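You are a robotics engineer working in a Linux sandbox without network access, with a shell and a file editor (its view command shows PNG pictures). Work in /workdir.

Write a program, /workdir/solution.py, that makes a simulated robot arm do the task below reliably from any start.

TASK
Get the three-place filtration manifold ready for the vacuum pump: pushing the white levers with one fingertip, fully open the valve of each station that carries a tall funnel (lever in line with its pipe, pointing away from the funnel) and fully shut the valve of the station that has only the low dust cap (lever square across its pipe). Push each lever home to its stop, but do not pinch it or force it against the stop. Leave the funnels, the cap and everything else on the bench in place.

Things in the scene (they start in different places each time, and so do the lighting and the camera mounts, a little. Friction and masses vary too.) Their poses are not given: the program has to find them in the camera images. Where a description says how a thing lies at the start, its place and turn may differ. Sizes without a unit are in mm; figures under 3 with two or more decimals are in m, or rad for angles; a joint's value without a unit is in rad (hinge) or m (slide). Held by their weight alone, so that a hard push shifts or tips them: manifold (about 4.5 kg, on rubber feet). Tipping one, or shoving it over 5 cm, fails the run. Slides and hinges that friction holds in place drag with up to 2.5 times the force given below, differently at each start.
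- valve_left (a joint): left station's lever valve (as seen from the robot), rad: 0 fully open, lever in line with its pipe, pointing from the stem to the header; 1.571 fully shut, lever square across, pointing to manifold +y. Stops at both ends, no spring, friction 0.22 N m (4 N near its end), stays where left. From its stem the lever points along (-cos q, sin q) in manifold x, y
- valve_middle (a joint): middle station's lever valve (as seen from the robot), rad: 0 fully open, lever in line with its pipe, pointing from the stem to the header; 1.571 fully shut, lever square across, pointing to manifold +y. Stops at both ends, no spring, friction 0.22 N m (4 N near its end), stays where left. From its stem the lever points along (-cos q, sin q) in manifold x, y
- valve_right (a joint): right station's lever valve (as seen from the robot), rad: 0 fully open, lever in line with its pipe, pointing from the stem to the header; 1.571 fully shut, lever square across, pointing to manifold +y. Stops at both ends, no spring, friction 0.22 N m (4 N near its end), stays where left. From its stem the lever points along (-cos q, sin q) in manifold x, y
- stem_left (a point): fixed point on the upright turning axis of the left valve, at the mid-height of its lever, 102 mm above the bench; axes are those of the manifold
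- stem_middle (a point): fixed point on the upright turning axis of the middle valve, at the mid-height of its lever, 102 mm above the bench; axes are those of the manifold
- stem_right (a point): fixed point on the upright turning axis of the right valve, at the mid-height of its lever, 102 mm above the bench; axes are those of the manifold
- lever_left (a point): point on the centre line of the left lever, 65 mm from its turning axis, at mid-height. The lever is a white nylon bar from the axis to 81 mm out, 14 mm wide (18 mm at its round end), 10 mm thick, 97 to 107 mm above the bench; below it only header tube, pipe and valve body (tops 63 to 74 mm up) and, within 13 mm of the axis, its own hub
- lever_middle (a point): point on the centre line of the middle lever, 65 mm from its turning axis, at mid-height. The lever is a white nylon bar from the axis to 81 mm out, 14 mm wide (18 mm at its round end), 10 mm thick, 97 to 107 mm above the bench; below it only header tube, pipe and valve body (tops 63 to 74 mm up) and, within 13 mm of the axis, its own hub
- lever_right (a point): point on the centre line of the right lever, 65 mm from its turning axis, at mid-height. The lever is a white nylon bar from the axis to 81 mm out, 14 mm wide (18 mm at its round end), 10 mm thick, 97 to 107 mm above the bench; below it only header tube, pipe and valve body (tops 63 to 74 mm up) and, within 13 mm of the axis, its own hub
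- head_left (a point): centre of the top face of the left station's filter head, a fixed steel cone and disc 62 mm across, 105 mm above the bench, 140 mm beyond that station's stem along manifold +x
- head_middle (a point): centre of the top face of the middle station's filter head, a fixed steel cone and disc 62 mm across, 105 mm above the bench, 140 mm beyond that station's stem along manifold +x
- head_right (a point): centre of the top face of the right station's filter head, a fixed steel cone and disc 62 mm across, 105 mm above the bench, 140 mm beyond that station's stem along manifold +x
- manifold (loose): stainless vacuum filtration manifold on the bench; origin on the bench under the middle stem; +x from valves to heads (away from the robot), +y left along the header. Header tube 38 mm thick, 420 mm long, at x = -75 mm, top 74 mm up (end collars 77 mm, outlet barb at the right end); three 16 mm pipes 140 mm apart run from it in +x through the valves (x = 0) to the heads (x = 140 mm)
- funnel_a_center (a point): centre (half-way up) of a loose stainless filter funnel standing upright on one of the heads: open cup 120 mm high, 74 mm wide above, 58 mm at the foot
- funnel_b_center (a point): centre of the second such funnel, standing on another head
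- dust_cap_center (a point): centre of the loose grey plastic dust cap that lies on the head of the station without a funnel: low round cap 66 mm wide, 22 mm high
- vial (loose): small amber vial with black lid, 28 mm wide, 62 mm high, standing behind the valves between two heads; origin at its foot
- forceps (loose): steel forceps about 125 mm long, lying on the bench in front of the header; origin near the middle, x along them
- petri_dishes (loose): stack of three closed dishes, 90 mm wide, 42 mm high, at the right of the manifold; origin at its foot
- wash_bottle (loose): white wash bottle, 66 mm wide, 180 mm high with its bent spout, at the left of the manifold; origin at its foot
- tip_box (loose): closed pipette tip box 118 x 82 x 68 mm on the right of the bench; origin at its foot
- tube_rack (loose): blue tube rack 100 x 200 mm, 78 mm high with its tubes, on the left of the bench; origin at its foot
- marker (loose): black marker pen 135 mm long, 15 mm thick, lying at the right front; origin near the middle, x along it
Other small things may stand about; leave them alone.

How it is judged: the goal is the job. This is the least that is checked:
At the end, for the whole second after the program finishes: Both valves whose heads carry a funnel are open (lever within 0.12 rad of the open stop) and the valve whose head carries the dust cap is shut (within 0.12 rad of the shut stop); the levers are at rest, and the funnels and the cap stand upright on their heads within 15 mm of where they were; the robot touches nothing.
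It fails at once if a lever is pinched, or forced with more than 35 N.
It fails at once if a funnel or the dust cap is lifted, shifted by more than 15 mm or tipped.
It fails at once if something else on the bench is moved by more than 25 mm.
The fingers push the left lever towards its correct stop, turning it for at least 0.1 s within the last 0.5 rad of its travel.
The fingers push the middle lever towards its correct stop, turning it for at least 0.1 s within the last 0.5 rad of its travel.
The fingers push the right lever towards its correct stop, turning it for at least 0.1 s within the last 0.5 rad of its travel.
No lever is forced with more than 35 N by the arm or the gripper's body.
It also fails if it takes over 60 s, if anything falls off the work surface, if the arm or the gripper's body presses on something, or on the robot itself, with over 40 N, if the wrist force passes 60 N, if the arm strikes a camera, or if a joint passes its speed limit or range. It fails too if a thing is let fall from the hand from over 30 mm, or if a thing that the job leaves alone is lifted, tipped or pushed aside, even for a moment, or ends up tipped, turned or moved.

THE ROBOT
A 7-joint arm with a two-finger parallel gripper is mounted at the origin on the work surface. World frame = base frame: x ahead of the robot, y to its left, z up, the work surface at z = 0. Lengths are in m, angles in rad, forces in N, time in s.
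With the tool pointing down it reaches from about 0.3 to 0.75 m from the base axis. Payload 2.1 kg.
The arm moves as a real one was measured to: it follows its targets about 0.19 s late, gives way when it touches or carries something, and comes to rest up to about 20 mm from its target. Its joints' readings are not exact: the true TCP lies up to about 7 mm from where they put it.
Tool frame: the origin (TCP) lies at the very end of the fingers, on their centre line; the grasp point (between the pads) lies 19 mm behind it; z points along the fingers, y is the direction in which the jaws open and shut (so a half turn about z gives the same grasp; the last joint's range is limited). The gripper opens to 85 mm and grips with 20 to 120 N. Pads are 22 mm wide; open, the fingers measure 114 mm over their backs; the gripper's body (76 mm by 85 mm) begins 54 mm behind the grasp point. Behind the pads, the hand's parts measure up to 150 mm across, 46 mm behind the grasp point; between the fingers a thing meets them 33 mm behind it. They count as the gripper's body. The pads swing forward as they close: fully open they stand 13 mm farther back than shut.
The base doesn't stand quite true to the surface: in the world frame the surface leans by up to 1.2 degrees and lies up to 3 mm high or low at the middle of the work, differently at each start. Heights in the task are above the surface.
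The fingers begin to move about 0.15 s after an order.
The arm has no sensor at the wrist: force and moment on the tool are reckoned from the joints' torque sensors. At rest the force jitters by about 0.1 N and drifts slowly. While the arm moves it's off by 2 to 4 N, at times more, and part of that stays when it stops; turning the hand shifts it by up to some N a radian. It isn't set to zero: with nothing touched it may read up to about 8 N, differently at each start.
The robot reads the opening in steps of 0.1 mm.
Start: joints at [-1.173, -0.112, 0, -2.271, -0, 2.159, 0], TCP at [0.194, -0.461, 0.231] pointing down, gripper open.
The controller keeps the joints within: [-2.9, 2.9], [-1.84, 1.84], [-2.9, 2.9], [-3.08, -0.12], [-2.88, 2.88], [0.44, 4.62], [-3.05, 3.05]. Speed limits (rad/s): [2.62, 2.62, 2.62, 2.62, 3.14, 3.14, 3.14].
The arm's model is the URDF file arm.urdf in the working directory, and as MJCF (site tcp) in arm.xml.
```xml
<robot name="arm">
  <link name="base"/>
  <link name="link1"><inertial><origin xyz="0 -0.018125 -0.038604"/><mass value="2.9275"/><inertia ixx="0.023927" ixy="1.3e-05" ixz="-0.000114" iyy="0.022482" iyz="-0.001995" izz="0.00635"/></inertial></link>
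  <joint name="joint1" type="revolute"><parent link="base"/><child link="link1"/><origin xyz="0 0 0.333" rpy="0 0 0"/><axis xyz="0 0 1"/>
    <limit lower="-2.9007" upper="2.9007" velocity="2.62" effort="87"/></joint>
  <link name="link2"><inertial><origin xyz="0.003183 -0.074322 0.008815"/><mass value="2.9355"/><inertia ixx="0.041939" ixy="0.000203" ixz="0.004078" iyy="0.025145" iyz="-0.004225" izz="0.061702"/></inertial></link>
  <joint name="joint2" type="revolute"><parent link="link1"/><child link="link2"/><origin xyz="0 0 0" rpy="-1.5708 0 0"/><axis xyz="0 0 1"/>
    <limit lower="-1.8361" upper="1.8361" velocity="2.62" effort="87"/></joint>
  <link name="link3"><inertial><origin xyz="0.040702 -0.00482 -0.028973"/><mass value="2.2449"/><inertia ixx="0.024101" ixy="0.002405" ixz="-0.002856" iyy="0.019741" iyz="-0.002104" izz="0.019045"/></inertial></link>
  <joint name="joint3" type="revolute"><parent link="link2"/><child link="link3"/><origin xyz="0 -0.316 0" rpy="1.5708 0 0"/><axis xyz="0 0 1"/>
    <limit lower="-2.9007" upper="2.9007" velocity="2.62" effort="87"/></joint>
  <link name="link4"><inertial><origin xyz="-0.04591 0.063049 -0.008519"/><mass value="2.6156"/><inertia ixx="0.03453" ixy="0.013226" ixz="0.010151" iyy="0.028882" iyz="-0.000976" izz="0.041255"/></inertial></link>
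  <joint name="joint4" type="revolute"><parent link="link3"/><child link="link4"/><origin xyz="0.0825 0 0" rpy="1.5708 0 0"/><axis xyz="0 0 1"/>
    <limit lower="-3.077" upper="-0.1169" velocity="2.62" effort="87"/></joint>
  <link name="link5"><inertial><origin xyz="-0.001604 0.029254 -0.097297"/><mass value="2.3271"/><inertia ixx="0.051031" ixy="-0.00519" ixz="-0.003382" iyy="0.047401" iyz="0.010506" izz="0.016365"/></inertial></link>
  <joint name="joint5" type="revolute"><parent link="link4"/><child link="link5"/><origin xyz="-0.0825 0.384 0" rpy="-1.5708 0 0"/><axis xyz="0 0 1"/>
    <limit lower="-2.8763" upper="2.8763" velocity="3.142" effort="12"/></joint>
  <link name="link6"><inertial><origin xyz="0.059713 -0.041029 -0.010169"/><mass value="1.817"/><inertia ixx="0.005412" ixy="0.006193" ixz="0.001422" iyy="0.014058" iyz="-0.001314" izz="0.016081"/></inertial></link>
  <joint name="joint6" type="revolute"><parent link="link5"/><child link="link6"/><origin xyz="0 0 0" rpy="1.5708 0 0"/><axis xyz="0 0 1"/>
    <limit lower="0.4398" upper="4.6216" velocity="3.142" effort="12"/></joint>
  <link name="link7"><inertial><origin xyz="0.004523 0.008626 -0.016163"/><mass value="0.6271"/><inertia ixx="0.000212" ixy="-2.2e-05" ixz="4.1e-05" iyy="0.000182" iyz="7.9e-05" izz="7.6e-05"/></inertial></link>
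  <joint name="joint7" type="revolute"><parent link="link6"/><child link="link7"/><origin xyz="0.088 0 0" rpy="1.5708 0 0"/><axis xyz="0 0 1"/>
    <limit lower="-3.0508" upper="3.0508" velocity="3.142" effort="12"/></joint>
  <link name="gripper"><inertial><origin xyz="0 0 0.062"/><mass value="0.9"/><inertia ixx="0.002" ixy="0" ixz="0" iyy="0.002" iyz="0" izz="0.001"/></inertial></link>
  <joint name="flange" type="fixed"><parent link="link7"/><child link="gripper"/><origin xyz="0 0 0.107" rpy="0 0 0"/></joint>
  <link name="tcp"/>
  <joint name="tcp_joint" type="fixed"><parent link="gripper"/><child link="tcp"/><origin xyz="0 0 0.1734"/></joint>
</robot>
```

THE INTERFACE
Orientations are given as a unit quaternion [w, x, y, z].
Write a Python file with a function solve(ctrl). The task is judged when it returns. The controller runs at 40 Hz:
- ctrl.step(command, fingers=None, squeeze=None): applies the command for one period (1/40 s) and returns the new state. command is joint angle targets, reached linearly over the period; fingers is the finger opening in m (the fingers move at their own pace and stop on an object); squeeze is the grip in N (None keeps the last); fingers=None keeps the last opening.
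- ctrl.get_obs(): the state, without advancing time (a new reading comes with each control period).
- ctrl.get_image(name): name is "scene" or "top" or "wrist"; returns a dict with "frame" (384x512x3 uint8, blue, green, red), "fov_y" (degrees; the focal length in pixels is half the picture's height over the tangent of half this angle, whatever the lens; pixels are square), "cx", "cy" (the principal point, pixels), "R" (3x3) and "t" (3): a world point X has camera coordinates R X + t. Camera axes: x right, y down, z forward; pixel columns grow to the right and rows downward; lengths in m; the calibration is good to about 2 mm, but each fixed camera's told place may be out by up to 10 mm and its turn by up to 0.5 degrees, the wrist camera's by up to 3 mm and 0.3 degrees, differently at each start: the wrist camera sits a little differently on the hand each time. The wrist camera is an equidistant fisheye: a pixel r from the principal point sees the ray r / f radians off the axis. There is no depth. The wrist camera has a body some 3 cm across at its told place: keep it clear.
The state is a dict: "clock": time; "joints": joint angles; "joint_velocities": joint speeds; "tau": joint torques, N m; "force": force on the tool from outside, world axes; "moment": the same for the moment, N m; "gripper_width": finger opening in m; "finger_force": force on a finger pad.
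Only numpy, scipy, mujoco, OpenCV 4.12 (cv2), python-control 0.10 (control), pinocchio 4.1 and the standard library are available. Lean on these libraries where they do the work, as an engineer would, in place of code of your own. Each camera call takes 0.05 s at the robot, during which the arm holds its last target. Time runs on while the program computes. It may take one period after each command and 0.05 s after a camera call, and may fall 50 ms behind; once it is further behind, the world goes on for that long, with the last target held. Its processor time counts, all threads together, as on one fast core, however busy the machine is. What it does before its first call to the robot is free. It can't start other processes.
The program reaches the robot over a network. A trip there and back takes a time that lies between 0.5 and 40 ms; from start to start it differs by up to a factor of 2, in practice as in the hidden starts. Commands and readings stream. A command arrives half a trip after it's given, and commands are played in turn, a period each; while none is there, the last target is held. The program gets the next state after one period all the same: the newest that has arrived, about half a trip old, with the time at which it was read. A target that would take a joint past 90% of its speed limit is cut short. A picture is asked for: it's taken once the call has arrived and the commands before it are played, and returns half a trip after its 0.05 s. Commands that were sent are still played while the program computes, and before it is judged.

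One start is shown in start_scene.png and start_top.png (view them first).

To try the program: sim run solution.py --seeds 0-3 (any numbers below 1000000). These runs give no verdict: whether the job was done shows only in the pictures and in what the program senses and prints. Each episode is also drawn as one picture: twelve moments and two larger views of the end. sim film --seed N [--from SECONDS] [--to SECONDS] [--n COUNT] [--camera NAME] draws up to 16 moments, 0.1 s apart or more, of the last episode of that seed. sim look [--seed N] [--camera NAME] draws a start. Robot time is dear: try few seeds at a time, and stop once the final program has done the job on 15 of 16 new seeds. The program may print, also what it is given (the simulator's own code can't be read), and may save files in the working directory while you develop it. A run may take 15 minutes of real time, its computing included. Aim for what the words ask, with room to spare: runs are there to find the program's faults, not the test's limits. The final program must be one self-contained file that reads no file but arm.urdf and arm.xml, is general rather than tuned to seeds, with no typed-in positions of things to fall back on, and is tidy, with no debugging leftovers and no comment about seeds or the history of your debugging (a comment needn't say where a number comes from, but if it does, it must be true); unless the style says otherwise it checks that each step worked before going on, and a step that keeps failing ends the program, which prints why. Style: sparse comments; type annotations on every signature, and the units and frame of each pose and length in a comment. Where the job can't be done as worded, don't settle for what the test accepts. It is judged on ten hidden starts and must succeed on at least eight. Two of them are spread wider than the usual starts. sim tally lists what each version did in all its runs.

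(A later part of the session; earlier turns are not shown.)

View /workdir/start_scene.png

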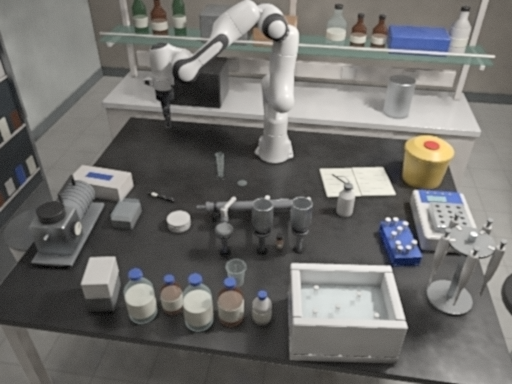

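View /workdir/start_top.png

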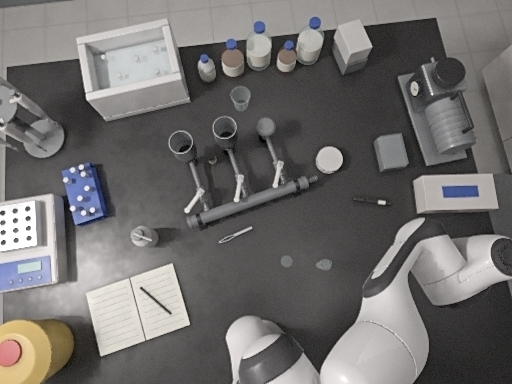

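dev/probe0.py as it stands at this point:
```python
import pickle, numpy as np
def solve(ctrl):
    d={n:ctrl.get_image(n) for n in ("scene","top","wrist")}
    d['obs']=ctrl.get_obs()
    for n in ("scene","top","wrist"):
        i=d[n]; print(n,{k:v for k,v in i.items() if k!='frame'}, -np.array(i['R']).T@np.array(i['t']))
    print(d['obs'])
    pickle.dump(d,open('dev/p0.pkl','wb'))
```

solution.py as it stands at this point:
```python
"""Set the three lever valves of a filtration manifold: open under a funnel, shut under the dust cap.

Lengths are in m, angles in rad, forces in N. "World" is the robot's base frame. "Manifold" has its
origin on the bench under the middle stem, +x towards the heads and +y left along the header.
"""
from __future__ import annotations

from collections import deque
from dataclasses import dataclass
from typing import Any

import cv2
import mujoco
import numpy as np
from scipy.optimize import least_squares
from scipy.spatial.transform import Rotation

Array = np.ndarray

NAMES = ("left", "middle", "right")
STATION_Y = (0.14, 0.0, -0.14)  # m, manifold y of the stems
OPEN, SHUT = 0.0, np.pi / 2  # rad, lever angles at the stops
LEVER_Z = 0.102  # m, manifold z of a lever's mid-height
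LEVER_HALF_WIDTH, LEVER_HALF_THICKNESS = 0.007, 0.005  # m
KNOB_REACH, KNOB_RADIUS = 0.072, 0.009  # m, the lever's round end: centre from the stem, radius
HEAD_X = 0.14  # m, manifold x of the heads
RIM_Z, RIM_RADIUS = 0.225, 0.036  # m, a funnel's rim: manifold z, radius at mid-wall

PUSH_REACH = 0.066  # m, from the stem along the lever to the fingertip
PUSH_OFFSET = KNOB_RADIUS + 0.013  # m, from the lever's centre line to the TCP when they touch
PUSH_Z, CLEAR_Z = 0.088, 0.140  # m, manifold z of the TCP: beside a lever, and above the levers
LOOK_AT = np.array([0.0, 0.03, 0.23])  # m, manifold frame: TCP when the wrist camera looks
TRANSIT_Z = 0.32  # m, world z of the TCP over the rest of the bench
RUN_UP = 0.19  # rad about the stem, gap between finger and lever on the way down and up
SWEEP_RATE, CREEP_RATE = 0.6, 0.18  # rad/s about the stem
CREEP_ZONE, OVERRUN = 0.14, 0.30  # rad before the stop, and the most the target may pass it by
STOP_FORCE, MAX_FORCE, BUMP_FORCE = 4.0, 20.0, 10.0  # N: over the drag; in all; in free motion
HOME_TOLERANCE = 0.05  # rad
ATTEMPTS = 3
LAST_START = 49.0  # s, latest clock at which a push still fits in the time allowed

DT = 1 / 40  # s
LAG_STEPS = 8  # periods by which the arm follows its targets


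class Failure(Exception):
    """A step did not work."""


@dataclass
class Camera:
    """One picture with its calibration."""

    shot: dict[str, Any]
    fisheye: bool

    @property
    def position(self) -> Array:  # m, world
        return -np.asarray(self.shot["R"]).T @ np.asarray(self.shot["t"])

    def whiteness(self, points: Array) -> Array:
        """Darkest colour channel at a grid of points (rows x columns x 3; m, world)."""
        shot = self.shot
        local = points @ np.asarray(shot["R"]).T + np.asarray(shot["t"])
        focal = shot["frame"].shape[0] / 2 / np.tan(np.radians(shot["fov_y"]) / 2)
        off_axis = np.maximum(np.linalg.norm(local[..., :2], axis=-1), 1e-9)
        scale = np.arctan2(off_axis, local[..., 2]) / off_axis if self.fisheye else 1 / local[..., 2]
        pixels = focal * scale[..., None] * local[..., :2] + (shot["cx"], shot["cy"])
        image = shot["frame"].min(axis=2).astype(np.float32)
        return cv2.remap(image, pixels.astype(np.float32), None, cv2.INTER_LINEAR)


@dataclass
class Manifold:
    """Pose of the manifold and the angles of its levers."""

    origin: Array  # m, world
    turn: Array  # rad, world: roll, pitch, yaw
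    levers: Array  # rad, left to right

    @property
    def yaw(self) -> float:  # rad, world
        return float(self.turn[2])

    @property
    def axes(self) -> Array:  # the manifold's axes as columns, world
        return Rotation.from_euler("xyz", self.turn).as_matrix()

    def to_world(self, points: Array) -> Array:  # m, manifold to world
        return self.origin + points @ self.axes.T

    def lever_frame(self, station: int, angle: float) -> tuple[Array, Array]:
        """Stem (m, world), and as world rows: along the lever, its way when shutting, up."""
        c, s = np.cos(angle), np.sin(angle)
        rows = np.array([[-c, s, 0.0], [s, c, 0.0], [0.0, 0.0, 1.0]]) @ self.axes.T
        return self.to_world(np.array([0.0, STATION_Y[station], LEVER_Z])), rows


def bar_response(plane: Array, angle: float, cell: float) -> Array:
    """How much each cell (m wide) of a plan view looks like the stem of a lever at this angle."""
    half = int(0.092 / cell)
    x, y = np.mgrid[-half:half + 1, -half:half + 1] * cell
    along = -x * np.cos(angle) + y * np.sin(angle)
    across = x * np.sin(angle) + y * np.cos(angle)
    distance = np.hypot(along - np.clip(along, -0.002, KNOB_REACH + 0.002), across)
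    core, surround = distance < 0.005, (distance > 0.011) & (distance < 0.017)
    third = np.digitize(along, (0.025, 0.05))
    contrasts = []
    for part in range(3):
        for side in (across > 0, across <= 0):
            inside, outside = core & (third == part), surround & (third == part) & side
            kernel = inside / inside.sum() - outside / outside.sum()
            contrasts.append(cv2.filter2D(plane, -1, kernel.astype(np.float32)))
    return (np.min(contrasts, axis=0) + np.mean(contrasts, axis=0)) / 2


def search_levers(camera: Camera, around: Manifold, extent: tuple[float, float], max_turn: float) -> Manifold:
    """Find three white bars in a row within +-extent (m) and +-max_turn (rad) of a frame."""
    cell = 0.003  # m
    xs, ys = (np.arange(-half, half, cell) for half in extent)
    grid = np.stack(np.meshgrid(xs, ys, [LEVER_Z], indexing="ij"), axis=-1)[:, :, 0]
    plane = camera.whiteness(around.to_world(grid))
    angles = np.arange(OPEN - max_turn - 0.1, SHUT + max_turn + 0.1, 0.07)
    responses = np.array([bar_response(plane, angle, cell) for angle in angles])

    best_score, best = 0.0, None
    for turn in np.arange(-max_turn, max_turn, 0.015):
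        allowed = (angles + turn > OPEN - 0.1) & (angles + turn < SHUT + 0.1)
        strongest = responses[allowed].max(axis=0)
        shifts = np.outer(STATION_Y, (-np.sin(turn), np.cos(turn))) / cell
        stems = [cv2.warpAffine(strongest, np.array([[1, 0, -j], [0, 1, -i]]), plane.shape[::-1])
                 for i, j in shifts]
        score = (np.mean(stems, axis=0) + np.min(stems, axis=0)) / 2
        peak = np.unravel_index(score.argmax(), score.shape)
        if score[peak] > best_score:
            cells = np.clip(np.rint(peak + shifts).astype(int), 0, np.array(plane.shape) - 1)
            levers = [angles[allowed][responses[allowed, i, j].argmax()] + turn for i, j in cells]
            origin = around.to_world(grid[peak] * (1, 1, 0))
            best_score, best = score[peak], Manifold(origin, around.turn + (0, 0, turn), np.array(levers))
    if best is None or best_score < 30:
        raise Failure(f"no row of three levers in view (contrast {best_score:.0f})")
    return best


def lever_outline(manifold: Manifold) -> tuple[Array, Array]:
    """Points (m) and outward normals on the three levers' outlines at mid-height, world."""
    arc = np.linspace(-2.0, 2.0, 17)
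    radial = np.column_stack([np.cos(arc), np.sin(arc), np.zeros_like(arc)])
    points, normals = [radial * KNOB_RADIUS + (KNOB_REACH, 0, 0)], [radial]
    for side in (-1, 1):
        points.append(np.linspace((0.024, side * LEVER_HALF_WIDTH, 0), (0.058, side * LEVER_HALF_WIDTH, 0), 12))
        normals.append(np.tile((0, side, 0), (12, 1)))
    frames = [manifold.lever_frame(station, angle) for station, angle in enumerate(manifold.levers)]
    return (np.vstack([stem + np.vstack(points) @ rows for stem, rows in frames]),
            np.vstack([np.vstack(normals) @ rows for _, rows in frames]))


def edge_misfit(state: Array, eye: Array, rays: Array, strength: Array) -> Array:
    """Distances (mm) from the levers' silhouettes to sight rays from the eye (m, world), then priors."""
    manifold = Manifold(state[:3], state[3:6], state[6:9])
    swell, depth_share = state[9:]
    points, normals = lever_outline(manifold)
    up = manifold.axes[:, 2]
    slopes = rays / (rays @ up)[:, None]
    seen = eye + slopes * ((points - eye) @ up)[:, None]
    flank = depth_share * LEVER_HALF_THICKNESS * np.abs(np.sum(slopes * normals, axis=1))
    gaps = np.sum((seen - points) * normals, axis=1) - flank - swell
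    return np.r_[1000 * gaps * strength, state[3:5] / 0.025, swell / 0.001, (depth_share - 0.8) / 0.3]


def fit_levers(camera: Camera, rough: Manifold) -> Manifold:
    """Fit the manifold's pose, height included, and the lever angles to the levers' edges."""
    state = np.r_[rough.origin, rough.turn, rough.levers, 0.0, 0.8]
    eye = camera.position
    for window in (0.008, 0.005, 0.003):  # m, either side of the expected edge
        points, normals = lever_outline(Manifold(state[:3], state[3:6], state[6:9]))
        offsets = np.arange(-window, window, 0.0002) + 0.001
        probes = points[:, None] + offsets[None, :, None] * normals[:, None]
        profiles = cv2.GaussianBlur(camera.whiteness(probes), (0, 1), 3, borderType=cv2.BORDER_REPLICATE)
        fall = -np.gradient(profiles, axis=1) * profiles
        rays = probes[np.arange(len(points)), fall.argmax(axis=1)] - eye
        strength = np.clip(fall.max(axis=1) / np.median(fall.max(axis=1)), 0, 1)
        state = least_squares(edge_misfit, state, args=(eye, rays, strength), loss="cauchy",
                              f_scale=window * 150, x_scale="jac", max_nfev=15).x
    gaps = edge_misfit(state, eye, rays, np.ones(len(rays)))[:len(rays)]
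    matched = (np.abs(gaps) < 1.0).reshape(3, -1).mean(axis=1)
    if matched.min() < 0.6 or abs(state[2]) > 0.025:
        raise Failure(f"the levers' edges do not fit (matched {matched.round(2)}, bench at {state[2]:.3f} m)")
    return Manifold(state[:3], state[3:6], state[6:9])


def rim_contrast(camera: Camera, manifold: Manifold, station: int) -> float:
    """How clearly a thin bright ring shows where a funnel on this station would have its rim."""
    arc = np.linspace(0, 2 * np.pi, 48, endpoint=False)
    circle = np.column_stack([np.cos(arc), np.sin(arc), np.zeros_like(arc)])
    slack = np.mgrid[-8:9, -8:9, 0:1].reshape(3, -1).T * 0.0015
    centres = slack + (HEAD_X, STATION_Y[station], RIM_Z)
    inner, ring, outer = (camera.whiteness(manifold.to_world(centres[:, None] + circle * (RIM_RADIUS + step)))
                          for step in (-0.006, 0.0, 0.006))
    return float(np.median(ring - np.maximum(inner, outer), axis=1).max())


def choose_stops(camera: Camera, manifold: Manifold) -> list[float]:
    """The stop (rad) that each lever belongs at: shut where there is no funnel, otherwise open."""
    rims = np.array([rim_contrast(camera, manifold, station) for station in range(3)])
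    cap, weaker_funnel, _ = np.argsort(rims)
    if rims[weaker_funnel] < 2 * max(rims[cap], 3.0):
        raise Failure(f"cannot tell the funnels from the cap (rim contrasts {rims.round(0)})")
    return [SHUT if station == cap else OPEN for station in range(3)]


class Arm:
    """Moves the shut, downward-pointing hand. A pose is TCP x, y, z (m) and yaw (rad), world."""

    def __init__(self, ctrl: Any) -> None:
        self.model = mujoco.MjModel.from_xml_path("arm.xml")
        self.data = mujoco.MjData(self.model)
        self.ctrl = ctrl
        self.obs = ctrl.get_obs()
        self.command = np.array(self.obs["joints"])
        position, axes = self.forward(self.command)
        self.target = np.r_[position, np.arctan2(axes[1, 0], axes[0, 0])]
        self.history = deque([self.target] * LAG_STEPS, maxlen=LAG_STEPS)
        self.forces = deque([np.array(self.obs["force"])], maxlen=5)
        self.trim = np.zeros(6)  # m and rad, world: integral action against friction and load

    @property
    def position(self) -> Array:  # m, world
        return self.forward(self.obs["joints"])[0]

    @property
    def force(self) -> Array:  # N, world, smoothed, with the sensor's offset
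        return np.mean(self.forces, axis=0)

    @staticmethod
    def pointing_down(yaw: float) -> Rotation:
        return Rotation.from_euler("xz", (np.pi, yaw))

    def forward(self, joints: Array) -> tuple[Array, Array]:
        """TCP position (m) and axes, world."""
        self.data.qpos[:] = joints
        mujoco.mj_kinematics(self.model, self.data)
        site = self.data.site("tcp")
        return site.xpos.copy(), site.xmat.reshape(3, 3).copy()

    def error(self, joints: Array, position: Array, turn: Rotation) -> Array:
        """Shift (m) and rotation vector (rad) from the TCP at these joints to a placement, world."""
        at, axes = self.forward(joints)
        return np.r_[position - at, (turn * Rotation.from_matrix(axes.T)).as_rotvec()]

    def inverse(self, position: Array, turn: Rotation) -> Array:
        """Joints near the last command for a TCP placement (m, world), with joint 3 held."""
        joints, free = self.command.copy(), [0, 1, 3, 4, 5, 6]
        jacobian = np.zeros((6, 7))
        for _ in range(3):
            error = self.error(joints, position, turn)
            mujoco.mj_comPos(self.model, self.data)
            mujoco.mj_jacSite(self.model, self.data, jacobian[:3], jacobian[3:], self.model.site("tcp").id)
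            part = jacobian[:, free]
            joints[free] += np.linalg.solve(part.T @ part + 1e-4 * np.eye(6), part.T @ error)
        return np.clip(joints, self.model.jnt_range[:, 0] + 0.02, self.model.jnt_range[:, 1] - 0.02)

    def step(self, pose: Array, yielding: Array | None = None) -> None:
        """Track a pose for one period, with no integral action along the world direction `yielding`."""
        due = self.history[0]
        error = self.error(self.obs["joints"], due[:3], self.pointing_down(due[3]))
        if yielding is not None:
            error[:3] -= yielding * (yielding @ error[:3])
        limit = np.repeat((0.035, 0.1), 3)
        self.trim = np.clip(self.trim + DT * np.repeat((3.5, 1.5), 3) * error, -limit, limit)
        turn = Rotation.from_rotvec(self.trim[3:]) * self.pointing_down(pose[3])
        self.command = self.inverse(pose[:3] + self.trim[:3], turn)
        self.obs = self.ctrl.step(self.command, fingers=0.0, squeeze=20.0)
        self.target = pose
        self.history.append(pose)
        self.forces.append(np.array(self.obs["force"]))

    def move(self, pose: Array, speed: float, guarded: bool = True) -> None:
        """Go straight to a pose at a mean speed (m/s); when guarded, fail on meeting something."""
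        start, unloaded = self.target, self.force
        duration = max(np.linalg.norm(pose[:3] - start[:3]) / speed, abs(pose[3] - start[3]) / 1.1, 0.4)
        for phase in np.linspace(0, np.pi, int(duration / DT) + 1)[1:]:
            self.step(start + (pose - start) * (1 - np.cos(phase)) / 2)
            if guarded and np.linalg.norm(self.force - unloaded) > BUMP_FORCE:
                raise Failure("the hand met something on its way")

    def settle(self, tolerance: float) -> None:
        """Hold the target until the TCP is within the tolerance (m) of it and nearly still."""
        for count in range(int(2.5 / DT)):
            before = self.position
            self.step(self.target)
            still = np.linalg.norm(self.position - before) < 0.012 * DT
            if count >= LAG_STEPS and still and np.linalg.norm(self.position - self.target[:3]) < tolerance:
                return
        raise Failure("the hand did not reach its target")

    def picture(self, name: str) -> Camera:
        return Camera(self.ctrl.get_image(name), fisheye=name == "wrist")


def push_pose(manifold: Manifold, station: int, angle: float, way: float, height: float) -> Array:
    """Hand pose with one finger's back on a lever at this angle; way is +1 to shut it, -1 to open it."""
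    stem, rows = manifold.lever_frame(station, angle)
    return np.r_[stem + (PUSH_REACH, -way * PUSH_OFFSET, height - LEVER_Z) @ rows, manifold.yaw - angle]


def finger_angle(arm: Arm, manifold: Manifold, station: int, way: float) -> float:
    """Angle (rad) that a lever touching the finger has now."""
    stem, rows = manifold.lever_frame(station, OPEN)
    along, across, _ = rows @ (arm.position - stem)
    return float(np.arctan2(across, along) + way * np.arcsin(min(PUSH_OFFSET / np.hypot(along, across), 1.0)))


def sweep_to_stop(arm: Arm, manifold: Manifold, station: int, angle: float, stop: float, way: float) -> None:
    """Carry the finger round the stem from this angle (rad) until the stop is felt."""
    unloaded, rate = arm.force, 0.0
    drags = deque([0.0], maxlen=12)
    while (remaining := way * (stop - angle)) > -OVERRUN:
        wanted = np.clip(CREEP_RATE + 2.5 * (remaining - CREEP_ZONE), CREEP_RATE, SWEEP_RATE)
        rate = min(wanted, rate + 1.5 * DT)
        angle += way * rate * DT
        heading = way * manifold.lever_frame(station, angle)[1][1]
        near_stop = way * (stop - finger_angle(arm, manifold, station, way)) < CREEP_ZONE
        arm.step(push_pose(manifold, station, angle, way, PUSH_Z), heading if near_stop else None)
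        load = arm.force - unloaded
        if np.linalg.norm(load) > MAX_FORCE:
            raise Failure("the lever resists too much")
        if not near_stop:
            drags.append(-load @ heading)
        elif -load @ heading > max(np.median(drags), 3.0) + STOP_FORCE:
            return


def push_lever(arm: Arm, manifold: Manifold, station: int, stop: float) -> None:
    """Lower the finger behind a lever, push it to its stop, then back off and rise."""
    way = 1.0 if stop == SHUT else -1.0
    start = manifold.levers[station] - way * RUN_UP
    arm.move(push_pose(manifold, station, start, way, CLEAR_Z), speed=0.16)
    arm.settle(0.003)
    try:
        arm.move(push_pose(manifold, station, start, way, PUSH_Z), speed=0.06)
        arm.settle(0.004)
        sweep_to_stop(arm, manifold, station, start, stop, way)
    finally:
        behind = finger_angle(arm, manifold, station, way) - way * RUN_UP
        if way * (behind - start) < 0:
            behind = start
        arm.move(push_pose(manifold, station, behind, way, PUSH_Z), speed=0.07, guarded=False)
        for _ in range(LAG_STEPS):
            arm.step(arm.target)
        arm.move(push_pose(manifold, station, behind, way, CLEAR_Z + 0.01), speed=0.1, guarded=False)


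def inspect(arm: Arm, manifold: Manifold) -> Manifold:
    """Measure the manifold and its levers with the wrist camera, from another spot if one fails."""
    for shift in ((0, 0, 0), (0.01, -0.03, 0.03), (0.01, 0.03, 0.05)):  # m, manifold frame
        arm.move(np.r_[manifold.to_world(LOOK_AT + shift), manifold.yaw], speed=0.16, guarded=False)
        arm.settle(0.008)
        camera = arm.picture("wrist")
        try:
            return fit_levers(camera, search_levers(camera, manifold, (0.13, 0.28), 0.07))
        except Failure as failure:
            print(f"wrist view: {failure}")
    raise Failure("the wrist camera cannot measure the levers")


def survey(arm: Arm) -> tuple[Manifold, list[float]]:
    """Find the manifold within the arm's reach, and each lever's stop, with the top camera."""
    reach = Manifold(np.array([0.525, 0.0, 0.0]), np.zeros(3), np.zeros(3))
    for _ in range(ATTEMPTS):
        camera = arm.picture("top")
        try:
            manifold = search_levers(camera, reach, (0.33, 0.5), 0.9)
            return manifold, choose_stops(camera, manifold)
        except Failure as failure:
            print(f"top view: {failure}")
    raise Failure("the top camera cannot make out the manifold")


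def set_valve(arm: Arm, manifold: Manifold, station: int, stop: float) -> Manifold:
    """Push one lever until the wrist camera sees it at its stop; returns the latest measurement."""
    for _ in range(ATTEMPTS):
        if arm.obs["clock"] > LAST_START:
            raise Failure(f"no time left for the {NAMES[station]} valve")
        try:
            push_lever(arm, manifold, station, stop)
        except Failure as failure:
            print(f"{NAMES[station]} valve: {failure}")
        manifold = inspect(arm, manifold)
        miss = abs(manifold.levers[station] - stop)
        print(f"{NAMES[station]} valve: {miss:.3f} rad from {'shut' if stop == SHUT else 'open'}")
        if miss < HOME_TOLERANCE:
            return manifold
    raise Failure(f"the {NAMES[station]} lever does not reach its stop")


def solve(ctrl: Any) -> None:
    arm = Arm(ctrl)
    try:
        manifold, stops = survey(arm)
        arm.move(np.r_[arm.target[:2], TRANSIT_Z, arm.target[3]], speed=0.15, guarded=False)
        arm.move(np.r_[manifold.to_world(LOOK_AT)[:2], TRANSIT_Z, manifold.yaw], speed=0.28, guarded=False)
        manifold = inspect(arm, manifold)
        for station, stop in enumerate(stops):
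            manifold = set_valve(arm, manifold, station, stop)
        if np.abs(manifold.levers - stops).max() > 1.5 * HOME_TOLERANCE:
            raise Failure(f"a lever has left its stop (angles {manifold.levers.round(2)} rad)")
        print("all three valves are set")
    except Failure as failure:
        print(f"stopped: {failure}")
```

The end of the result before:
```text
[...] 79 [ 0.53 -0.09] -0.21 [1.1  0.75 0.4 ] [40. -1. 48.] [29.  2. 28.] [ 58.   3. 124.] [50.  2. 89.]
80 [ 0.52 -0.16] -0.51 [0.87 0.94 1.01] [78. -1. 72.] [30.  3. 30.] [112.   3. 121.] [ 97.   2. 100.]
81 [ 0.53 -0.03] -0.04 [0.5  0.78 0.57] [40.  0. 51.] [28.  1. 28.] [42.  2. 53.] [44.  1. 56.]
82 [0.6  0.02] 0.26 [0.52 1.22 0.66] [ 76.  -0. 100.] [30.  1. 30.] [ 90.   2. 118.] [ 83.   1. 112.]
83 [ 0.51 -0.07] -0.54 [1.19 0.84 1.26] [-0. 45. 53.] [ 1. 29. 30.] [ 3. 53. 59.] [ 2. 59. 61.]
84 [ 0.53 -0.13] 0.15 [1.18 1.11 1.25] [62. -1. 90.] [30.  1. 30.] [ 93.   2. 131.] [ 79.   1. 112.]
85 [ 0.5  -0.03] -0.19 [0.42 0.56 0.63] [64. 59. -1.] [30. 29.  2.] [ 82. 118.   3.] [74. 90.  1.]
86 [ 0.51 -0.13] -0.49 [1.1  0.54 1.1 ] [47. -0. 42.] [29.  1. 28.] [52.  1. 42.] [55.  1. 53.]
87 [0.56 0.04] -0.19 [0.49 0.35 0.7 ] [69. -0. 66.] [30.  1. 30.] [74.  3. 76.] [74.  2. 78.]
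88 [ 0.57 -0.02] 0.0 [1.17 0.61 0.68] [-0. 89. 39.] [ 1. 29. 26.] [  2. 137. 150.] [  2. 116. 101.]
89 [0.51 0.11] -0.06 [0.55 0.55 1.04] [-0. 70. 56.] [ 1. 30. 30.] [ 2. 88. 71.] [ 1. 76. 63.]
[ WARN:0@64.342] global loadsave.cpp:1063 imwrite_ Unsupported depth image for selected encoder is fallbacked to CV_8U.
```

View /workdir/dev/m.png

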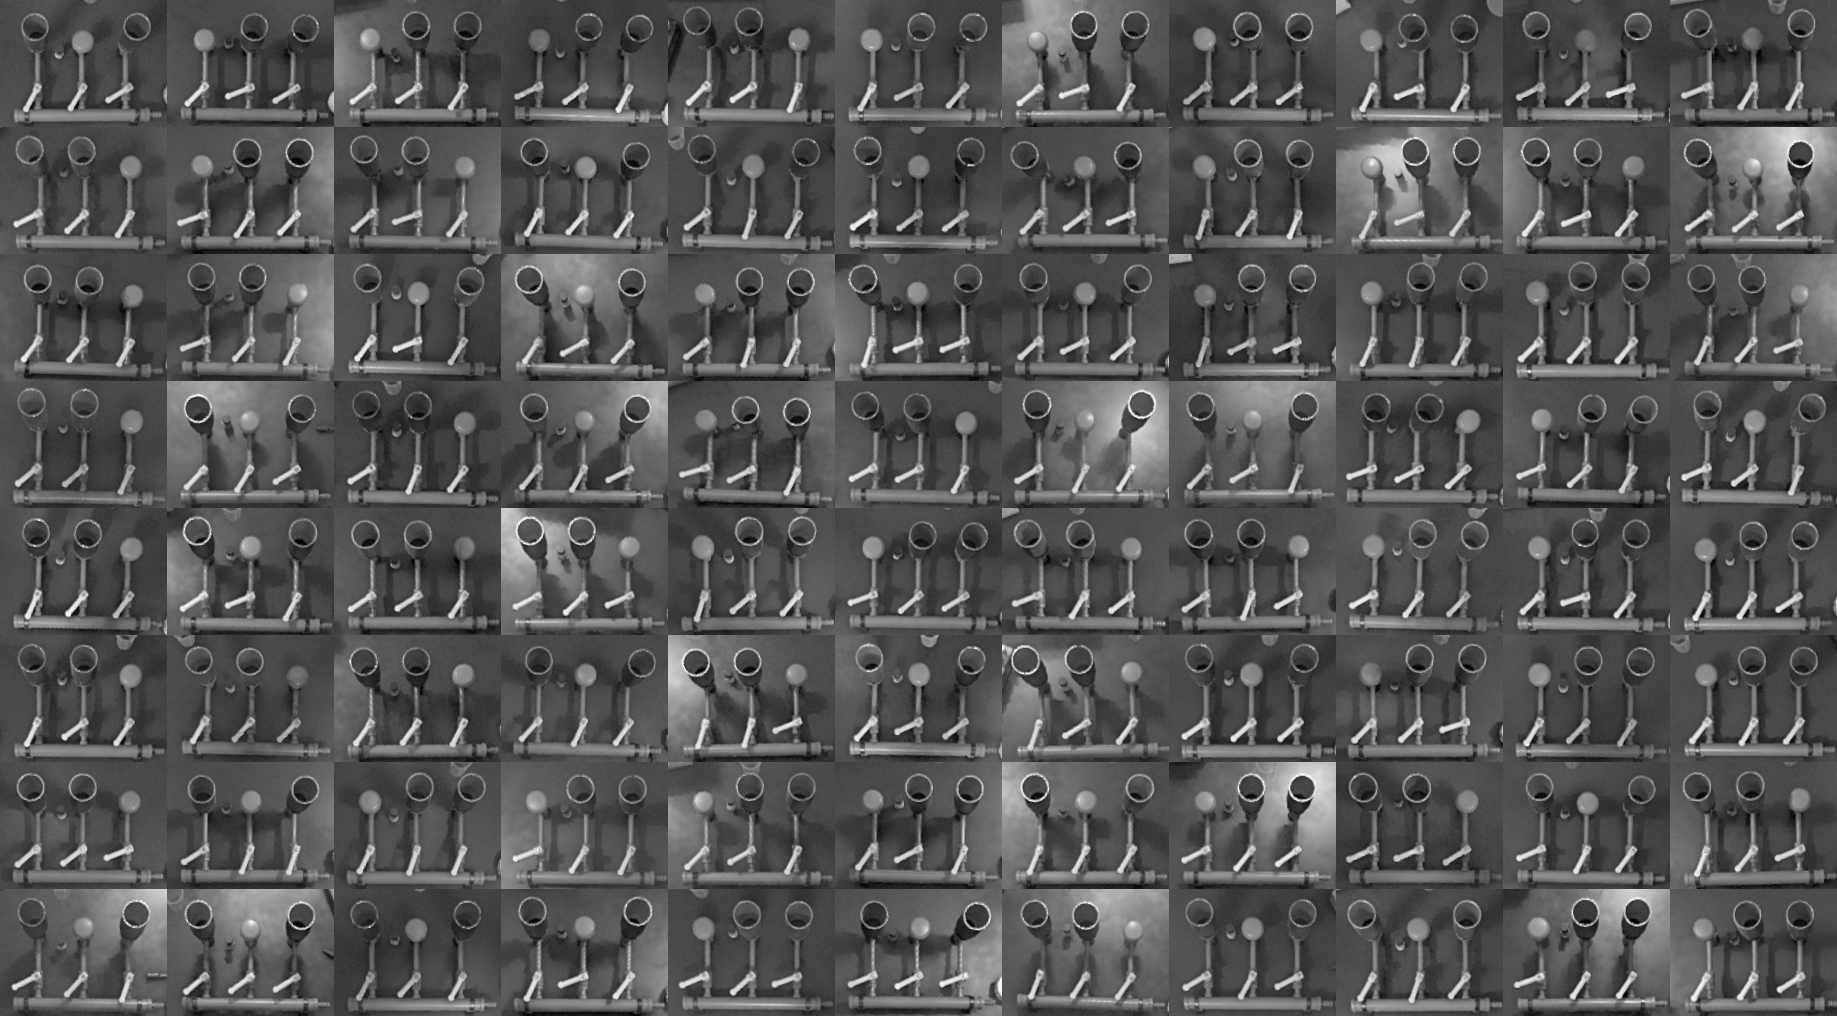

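```bash
cd /workdir; cat > dev/ed.py <<'E'
s=open('solution.py').read()
def between(a,b,new):
    global s
    i=s.index(a); j=s.index(b,i); s=s[:i]+new+s[j:]
def rep(a,b):
    global s
    assert s.count(a)==1,a; s=s.replace(a,b)
rep('STATION_Y = (0.14, 0.0, -0.14)  #','ALL_STATIONS = [0, 1, 2]\nSTATION_Y = np.array([0.14, 0.0, -0.14])  #')
between('LOOK_AT =','TRANSIT_Z','''OVERVIEW = np.array([0.0, 0.03, 0.28])  # m, manifold frame: TCP for the wrist camera's first look
CLOSE_UPS = np.array([[0.005, y, 0.17] for y in (0.15, 0.04, -0.075)])  # m, the same for each station
''')
between('def search_levers','def rim_contrast','''def search_levers(camera: Camera, around: Manifold, stations: list[int], slack: float, max_turn: float) -> Manifold:
    """Find these stations' levers as a row of white bars within slack (m) and max_turn (rad) of a guess."""
    cell = 0.003  # m
    margins = (0.095 + STATION_Y[0] * np.sin(max_turn), 0.095 + STATION_Y[0])
    xs, ys = (np.arange(-slack - margin, slack + margin, cell) for margin in margins)
    grid = np.stack(np.meshgrid(xs, ys, [LEVER_Z], indexing="ij"), axis=-1)[:, :, 0]
    within = np.abs(grid[..., :2]).max(axis=-1) < slack
    plane = camera.whiteness(around.to_world(grid))
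    angles = np.arange(OPEN - max_turn - 0.1, SHUT + max_turn + 0.1, 0.07)
    responses = np.array([bar_response(plane, angle, cell) for angle in angles])

    best_score, best = 0.0, None
    for turn in np.arange(-max_turn, max_turn, 0.015):
        allowed = (angles + turn > OPEN - 0.1) & (angles + turn < SHUT + 0.1)
        strongest = responses[allowed].max(axis=0)
        shifts = np.outer(STATION_Y[stations], (-np.sin(turn), np.cos(turn))) / cell
        stems = [cv2.warpAffine(strongest, np.array([[1, 0, -j], [0, 1, -i]]), plane.shape[::-1])
                 for i, j in shifts]
        score = within * (np.mean(stems, axis=0) + np.min(stems, axis=0)) / 2
        peak = np.unravel_index(score.argmax(), score.shape)
        if score[peak] > best_score:
            levers = around.levers.copy()
            levers[stations] = [angles[allowed][responses[allowed, i, j].argmax()] + turn
                                for i, j in np.rint(peak + shifts).astype(int)]
            origin = around.to_world(grid[peak] * (1, 1, 0))
            best_score, best = score[peak], Manifold(origin, around.turn + (0, 0, turn), levers)
    if best is None or best_score < 20:
        raise Failure(f"no row of levers in view (contrast {best_score:.0f})")
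    return best


def lever_outline(manifold: Manifold, stations: list[int]) -> tuple[Array, Array]:
    """Points (m) and outward normals on these stations' lever outlines at mid-height, world."""
    arc = np.linspace(-2.0, 2.0, 17)
    radial = np.column_stack([np.cos(arc), np.sin(arc), np.zeros_like(arc)])
    points, normals = [radial * KNOB_RADIUS + (KNOB_REACH, 0, 0)], [radial]
    for side in (-1, 1):
        points.append(np.linspace((0.024, side * LEVER_HALF_WIDTH, 0), (0.058, side * LEVER_HALF_WIDTH, 0), 12))
        normals.append(np.tile((0, side, 0), (12, 1)))
    frames = [manifold.lever_frame(station, manifold.levers[station]) for station in stations]
    return (np.vstack([stem + np.vstack(points) @ rows for stem, rows in frames]),
            np.vstack([np.vstack(normals) @ rows for _, rows in frames]))


def edge_gaps(state: Array, stations: list[int], eye: Array, rays: Array) -> Array:
    """Distances (m) from the levers' silhouettes to sight rays from the eye (m, world).

    The state is a Manifold's fields, then the blur's outward shift (m) and the share of a flank that shows.
    """
    manifold = Manifold(*np.split(state[:9], 3))
    swell, flank_share = state[9:]
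    points, normals = lever_outline(manifold, stations)
    up = manifold.axes[:, 2]
    slopes = rays / (rays @ up)[:, None]
    seen = eye + slopes * ((points - eye) @ up)[:, None]
    flank = flank_share * LEVER_HALF_THICKNESS * np.abs(np.sum(slopes * normals, axis=1))
    return np.sum((seen - points) * normals, axis=1) - flank - swell


def fit_levers(camera: Camera, rough: Manifold, stations: list[int]) -> Manifold:
    """Fit the manifold's pose, height included, and these stations' lever angles to the levers' edges."""
    prior = state = np.r_[rough.origin, rough.turn, rough.levers, 0.0, 0.8]
    lean = 0.025 if stations == ALL_STATIONS else 0.003  # rad; two levers cannot tell lean from height
    spread = np.array([0.1, 0.1, 0.1, lean, lean, 1.0, 1.0, 1.0, 1.0, 0.001, 0.3])
    eye = camera.position

    def misfit(trial: Array, rays: Array, strength: Array) -> Array:
        return np.r_[strength * edge_gaps(trial, stations, eye, rays) / 0.001, (trial - prior) / spread]

    for window in (0.008, 0.005, 0.003):  # m, either side of the expected edge
        points, normals = lever_outline(Manifold(*np.split(state[:9], 3)), stations)
        offsets = np.arange(-window, window, 0.0002) + 0.001
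        probes = points[:, None] + offsets[None, :, None] * normals[:, None]
        profiles = cv2.GaussianBlur(camera.whiteness(probes), (0, 1), 3, borderType=cv2.BORDER_REPLICATE)
        fall = -np.gradient(profiles, axis=1) * profiles
        rays = probes[np.arange(len(points)), fall.argmax(axis=1)] - eye
        strength = np.clip(fall.max(axis=1) / max(np.median(fall.max(axis=1)), 1.0), 0, 1)
        state = least_squares(misfit, state, args=(rays, strength), loss="cauchy", f_scale=150 * window,
                              x_scale="jac", max_nfev=15).x
    matched = (np.abs(edge_gaps(state, stations, eye, rays)) < 0.001).reshape(len(stations), -1).mean(axis=1)
    if matched.min() < 0.6 or abs(state[2]) > 0.025:
        raise Failure(f"the levers' edges do not fit (matched {matched.round(2)}, bench at {state[2]:.3f} m)")
    return Manifold(*np.split(state[:9], 3))


''')
rep('np.mgrid[-8:9, -8:9, 0:1]','np.mgrid[-14:15, -14:15, 0:1]')
rep('ring - np.maximum(inner, outer)','ring - (inner + outer) / 2')
rep('for station in range(3)])\n    cap','for station in ALL_STATIONS])\n    cap')
rep('OPEN for station in range(3)]','OPEN for station in ALL_STATIONS]')
rep('2 * max(rims[cap], 3.0)','3 * max(rims[cap], 3.0)')
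between('def inspect','def survey','''def inspect(arm: Arm, manifold: Manifold, spot: Array, stations: list[int]) -> Manifold:
    """Measure these stations with the wrist camera, the TCP at or near a spot (m, manifold frame)."""
    for shift in ((0, 0, 0), (0.01, -0.025, 0.03), (0.01, 0.025, 0.05)):  # m, manifold frame
        arm.move(np.r_[manifold.to_world(spot + shift), manifold.yaw], speed=0.16, guarded=False)
        arm.settle(0.008)
        camera = arm.picture("wrist")
        try:
            return fit_levers(camera, search_levers(camera, manifold, stations, 0.05, 0.12), stations)
        except Failure as failure:
            print(f"wrist view: {failure}")
    raise Failure("the wrist camera cannot measure the levers")


''')
rep('reach, (0.33, 0.5), 0.9)','reach, ALL_STATIONS, 0.25, 1.0)')
rep('''measurement."""
    for _ in range(ATTEMPTS):
''','''measurement."""
    in_view = [other for other in ALL_STATIONS if abs(other - station) <= 1]
    manifold = inspect(arm, manifold, CLOSE_UPS[station], in_view)
    for _ in range(ATTEMPTS):
''')
rep('''        manifold = inspect(arm, manifold)
        miss''','''        manifold = inspect(arm, manifold, CLOSE_UPS[station], in_view)
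        miss''')
rep('to_world(LOOK_AT)[:2]','to_world(OVERVIEW)[:2]')
rep('inspect(arm, manifold)\n','inspect(arm, manifold, OVERVIEW, ALL_STATIONS)\n')
open('solution.py','w').write(s)
E
python dev/ed.py
cat > dev/mk.py <<'E'
open('dev/logged.py','w').write(open('solution.py').read()+'''

import pickle
_solve,_fit,_sweep,_step=solve,fit_levers,sweep_to_stop,Arm.step
L=dict(steps=[],shots=[],fits=[],sweeps=[]); np.set_printoptions(precision=4,suppress=True,linewidth=200)
def fit_levers(c,r,s):
    L['shots'].append((c.shot,(r.origin,r.turn,r.levers),s))
    m=_fit(c,r,s); L['fits'].append((m.origin,m.turn,m.levers)); print('  fit',m.origin,m.turn,m.levers); return m
def sweep_to_stop(arm,m,st,a,stop,way):
    i=len(L['steps'])
    try: _sweep(arm,m,st,a,stop,way)
    finally:
        L['sweeps'].append((i,len(L['steps']),(m.origin,m.turn,m.levers),st,stop,way))
        print('  sweep end: finger past stop %.3f, target past %.3f'%(way*(finger_angle(arm,m,st,way)-stop),way*(m.yaw-arm.target[3]-stop)))
def step(self,pose,yielding=None):
    _step(self,pose,yielding); L['steps'].append(np.r_[self.obs['clock'],pose,self.position,self.obs['force'],self.trim,self.history[0]])
Arm.step=step
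def solve(ctrl):
    _solve(ctrl); n='dev/log_%d.pkl'%(abs(L['steps'][0][8])*1e5 if L['steps'] else 0); print(n); pickle.dump(L,open(n,'wb'))
''')
E
cat > dev/plot.py <<'E'
import sys; sys.path.insert(0,'.')
from solution import *; import pickle
import matplotlib; matplotlib.use('Agg'); import matplotlib.pyplot as plt
L=pickle.load(open(sys.argv[1],'rb')); S=np.array(L['steps']); t=S[:,0]
fig=plt.figure(figsize=(18,12))
a=plt.subplot(4,1,1); a.plot(t,1000*(S[:,5:8]-S[:,17:20])); a.set_ylim(-15,15); a.grid(); a.twinx().plot(t,S[:,7],'k',lw=.5)
a=plt.subplot(4,1,2); a.plot(t,S[:,8:11]); a.grid()
for n,(i,j,m,st,stop,way) in enumerate(L['sweeps'][:3]):
    m=Manifold(*m); stem,rows=m.lever_frame(st,0); sl=slice(i-30,j+60); P=(S[sl,5:8]-stem)@rows.T; r=np.hypot(P[:,0],P[:,1])
    q=np.arctan2(P[:,1],P[:,0])+way*np.arcsin(PUSH_OFFSET/r)
    f=[-way*(F-S[i,8:11])@m.lever_frame(st,x)[1][1] for F,x in zip(S[sl,8:11],q)]
    a=plt.subplot(4,3,7+n); a.plot(t[sl],f); a.grid(); b=a.twinx(); b.plot(t[sl],q,'r'); b.axhline(stop); b.axhline(m.levers[st]); a.axvline(t[j])
    a=plt.subplot(4,3,10+n); a.plot(t[sl],1000*(np.sqrt(r*r-PUSH_OFFSET**2)-PUSH_REACH)); a.plot(t[sl],1000*(P[:,2]+LEVER_Z-PUSH_Z)); a.set_ylim(-10,10); a.grid()
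plt.tight_layout(); plt.savefig('dev/g.png',dpi=90)
ims=[s[0]['frame'] for s in L['shots']]; ims+=[ims[0]*0]*(-len(ims)%4)
cv2.imwrite('dev/m.png',np.vstack([np.hstack(ims[i:i+4]) for i in range(0,len(ims),4)]))
E
python dev/mk.py; sim run dev/logged.py --seeds 0; python dev/plot.py $(ls -t dev/log_*|head -1)
```

View /workdir/dev/g.png

View /workdir/dev/m.png

```text
seed 0: ran (51.4 s, 4.58 s of it while the program computed)
  peaks (forces smoothed over 0.04 s; joint_speed as a share of its limit): {'wrist_N': 15.31, 'joint_speed': 0.62}
  printed:
      fit [ 0.5227 -0.1247 -0.0012] [-0.0152  0.002  -0.5066] [0.8287 0.5972 0.7077]
      fit [ 0.5237 -0.1183  0.0013] [-0.0153  0.002  -0.5018] [0.8267 0.589  0.7077]
    left valve: the hand did not reach its target
      fit [ 0.5234 -0.1181  0.0019] [-0.0152  0.002  -0.5036] [0.8214 0.5915 0.7077]
    left valve: 0.821 rad from open
      sweep end: finger past stop 0.024, target past 0.202
      fit [ 0.5235 -0.1188  0.0018] [-0.0152  0.002  -0.5043] [-0.004   0.5946  0.7077]
    left valve: 0.004 rad from open
      fit [ 0.5244 -0.1195 -0.0015] [-0.0196 -0.0011 -0.5026] [0.0163 0.596  0.7129]
      sweep end: finger past stop 0.018, target past 0.130
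      fit [ 0.5251 -0.1205 -0.001 ] [-0.0251 -0.0071 -0.5045] [ 0.025  -0.0156  0.7094]
    middle valve: 0.016 rad from open
      fit [ 0.5254 -0.1207 -0.0014] [-0.0251 -0.0072 -0.5008] [0.025  0.0074 0.7095]
    right valve: the hand did not reach its target
    stopped: the hand did not reach its target
    dev/log_234756.pkl
seed 0 drawn, picture: /workdir/pics/film_3_0.png
1 run
```

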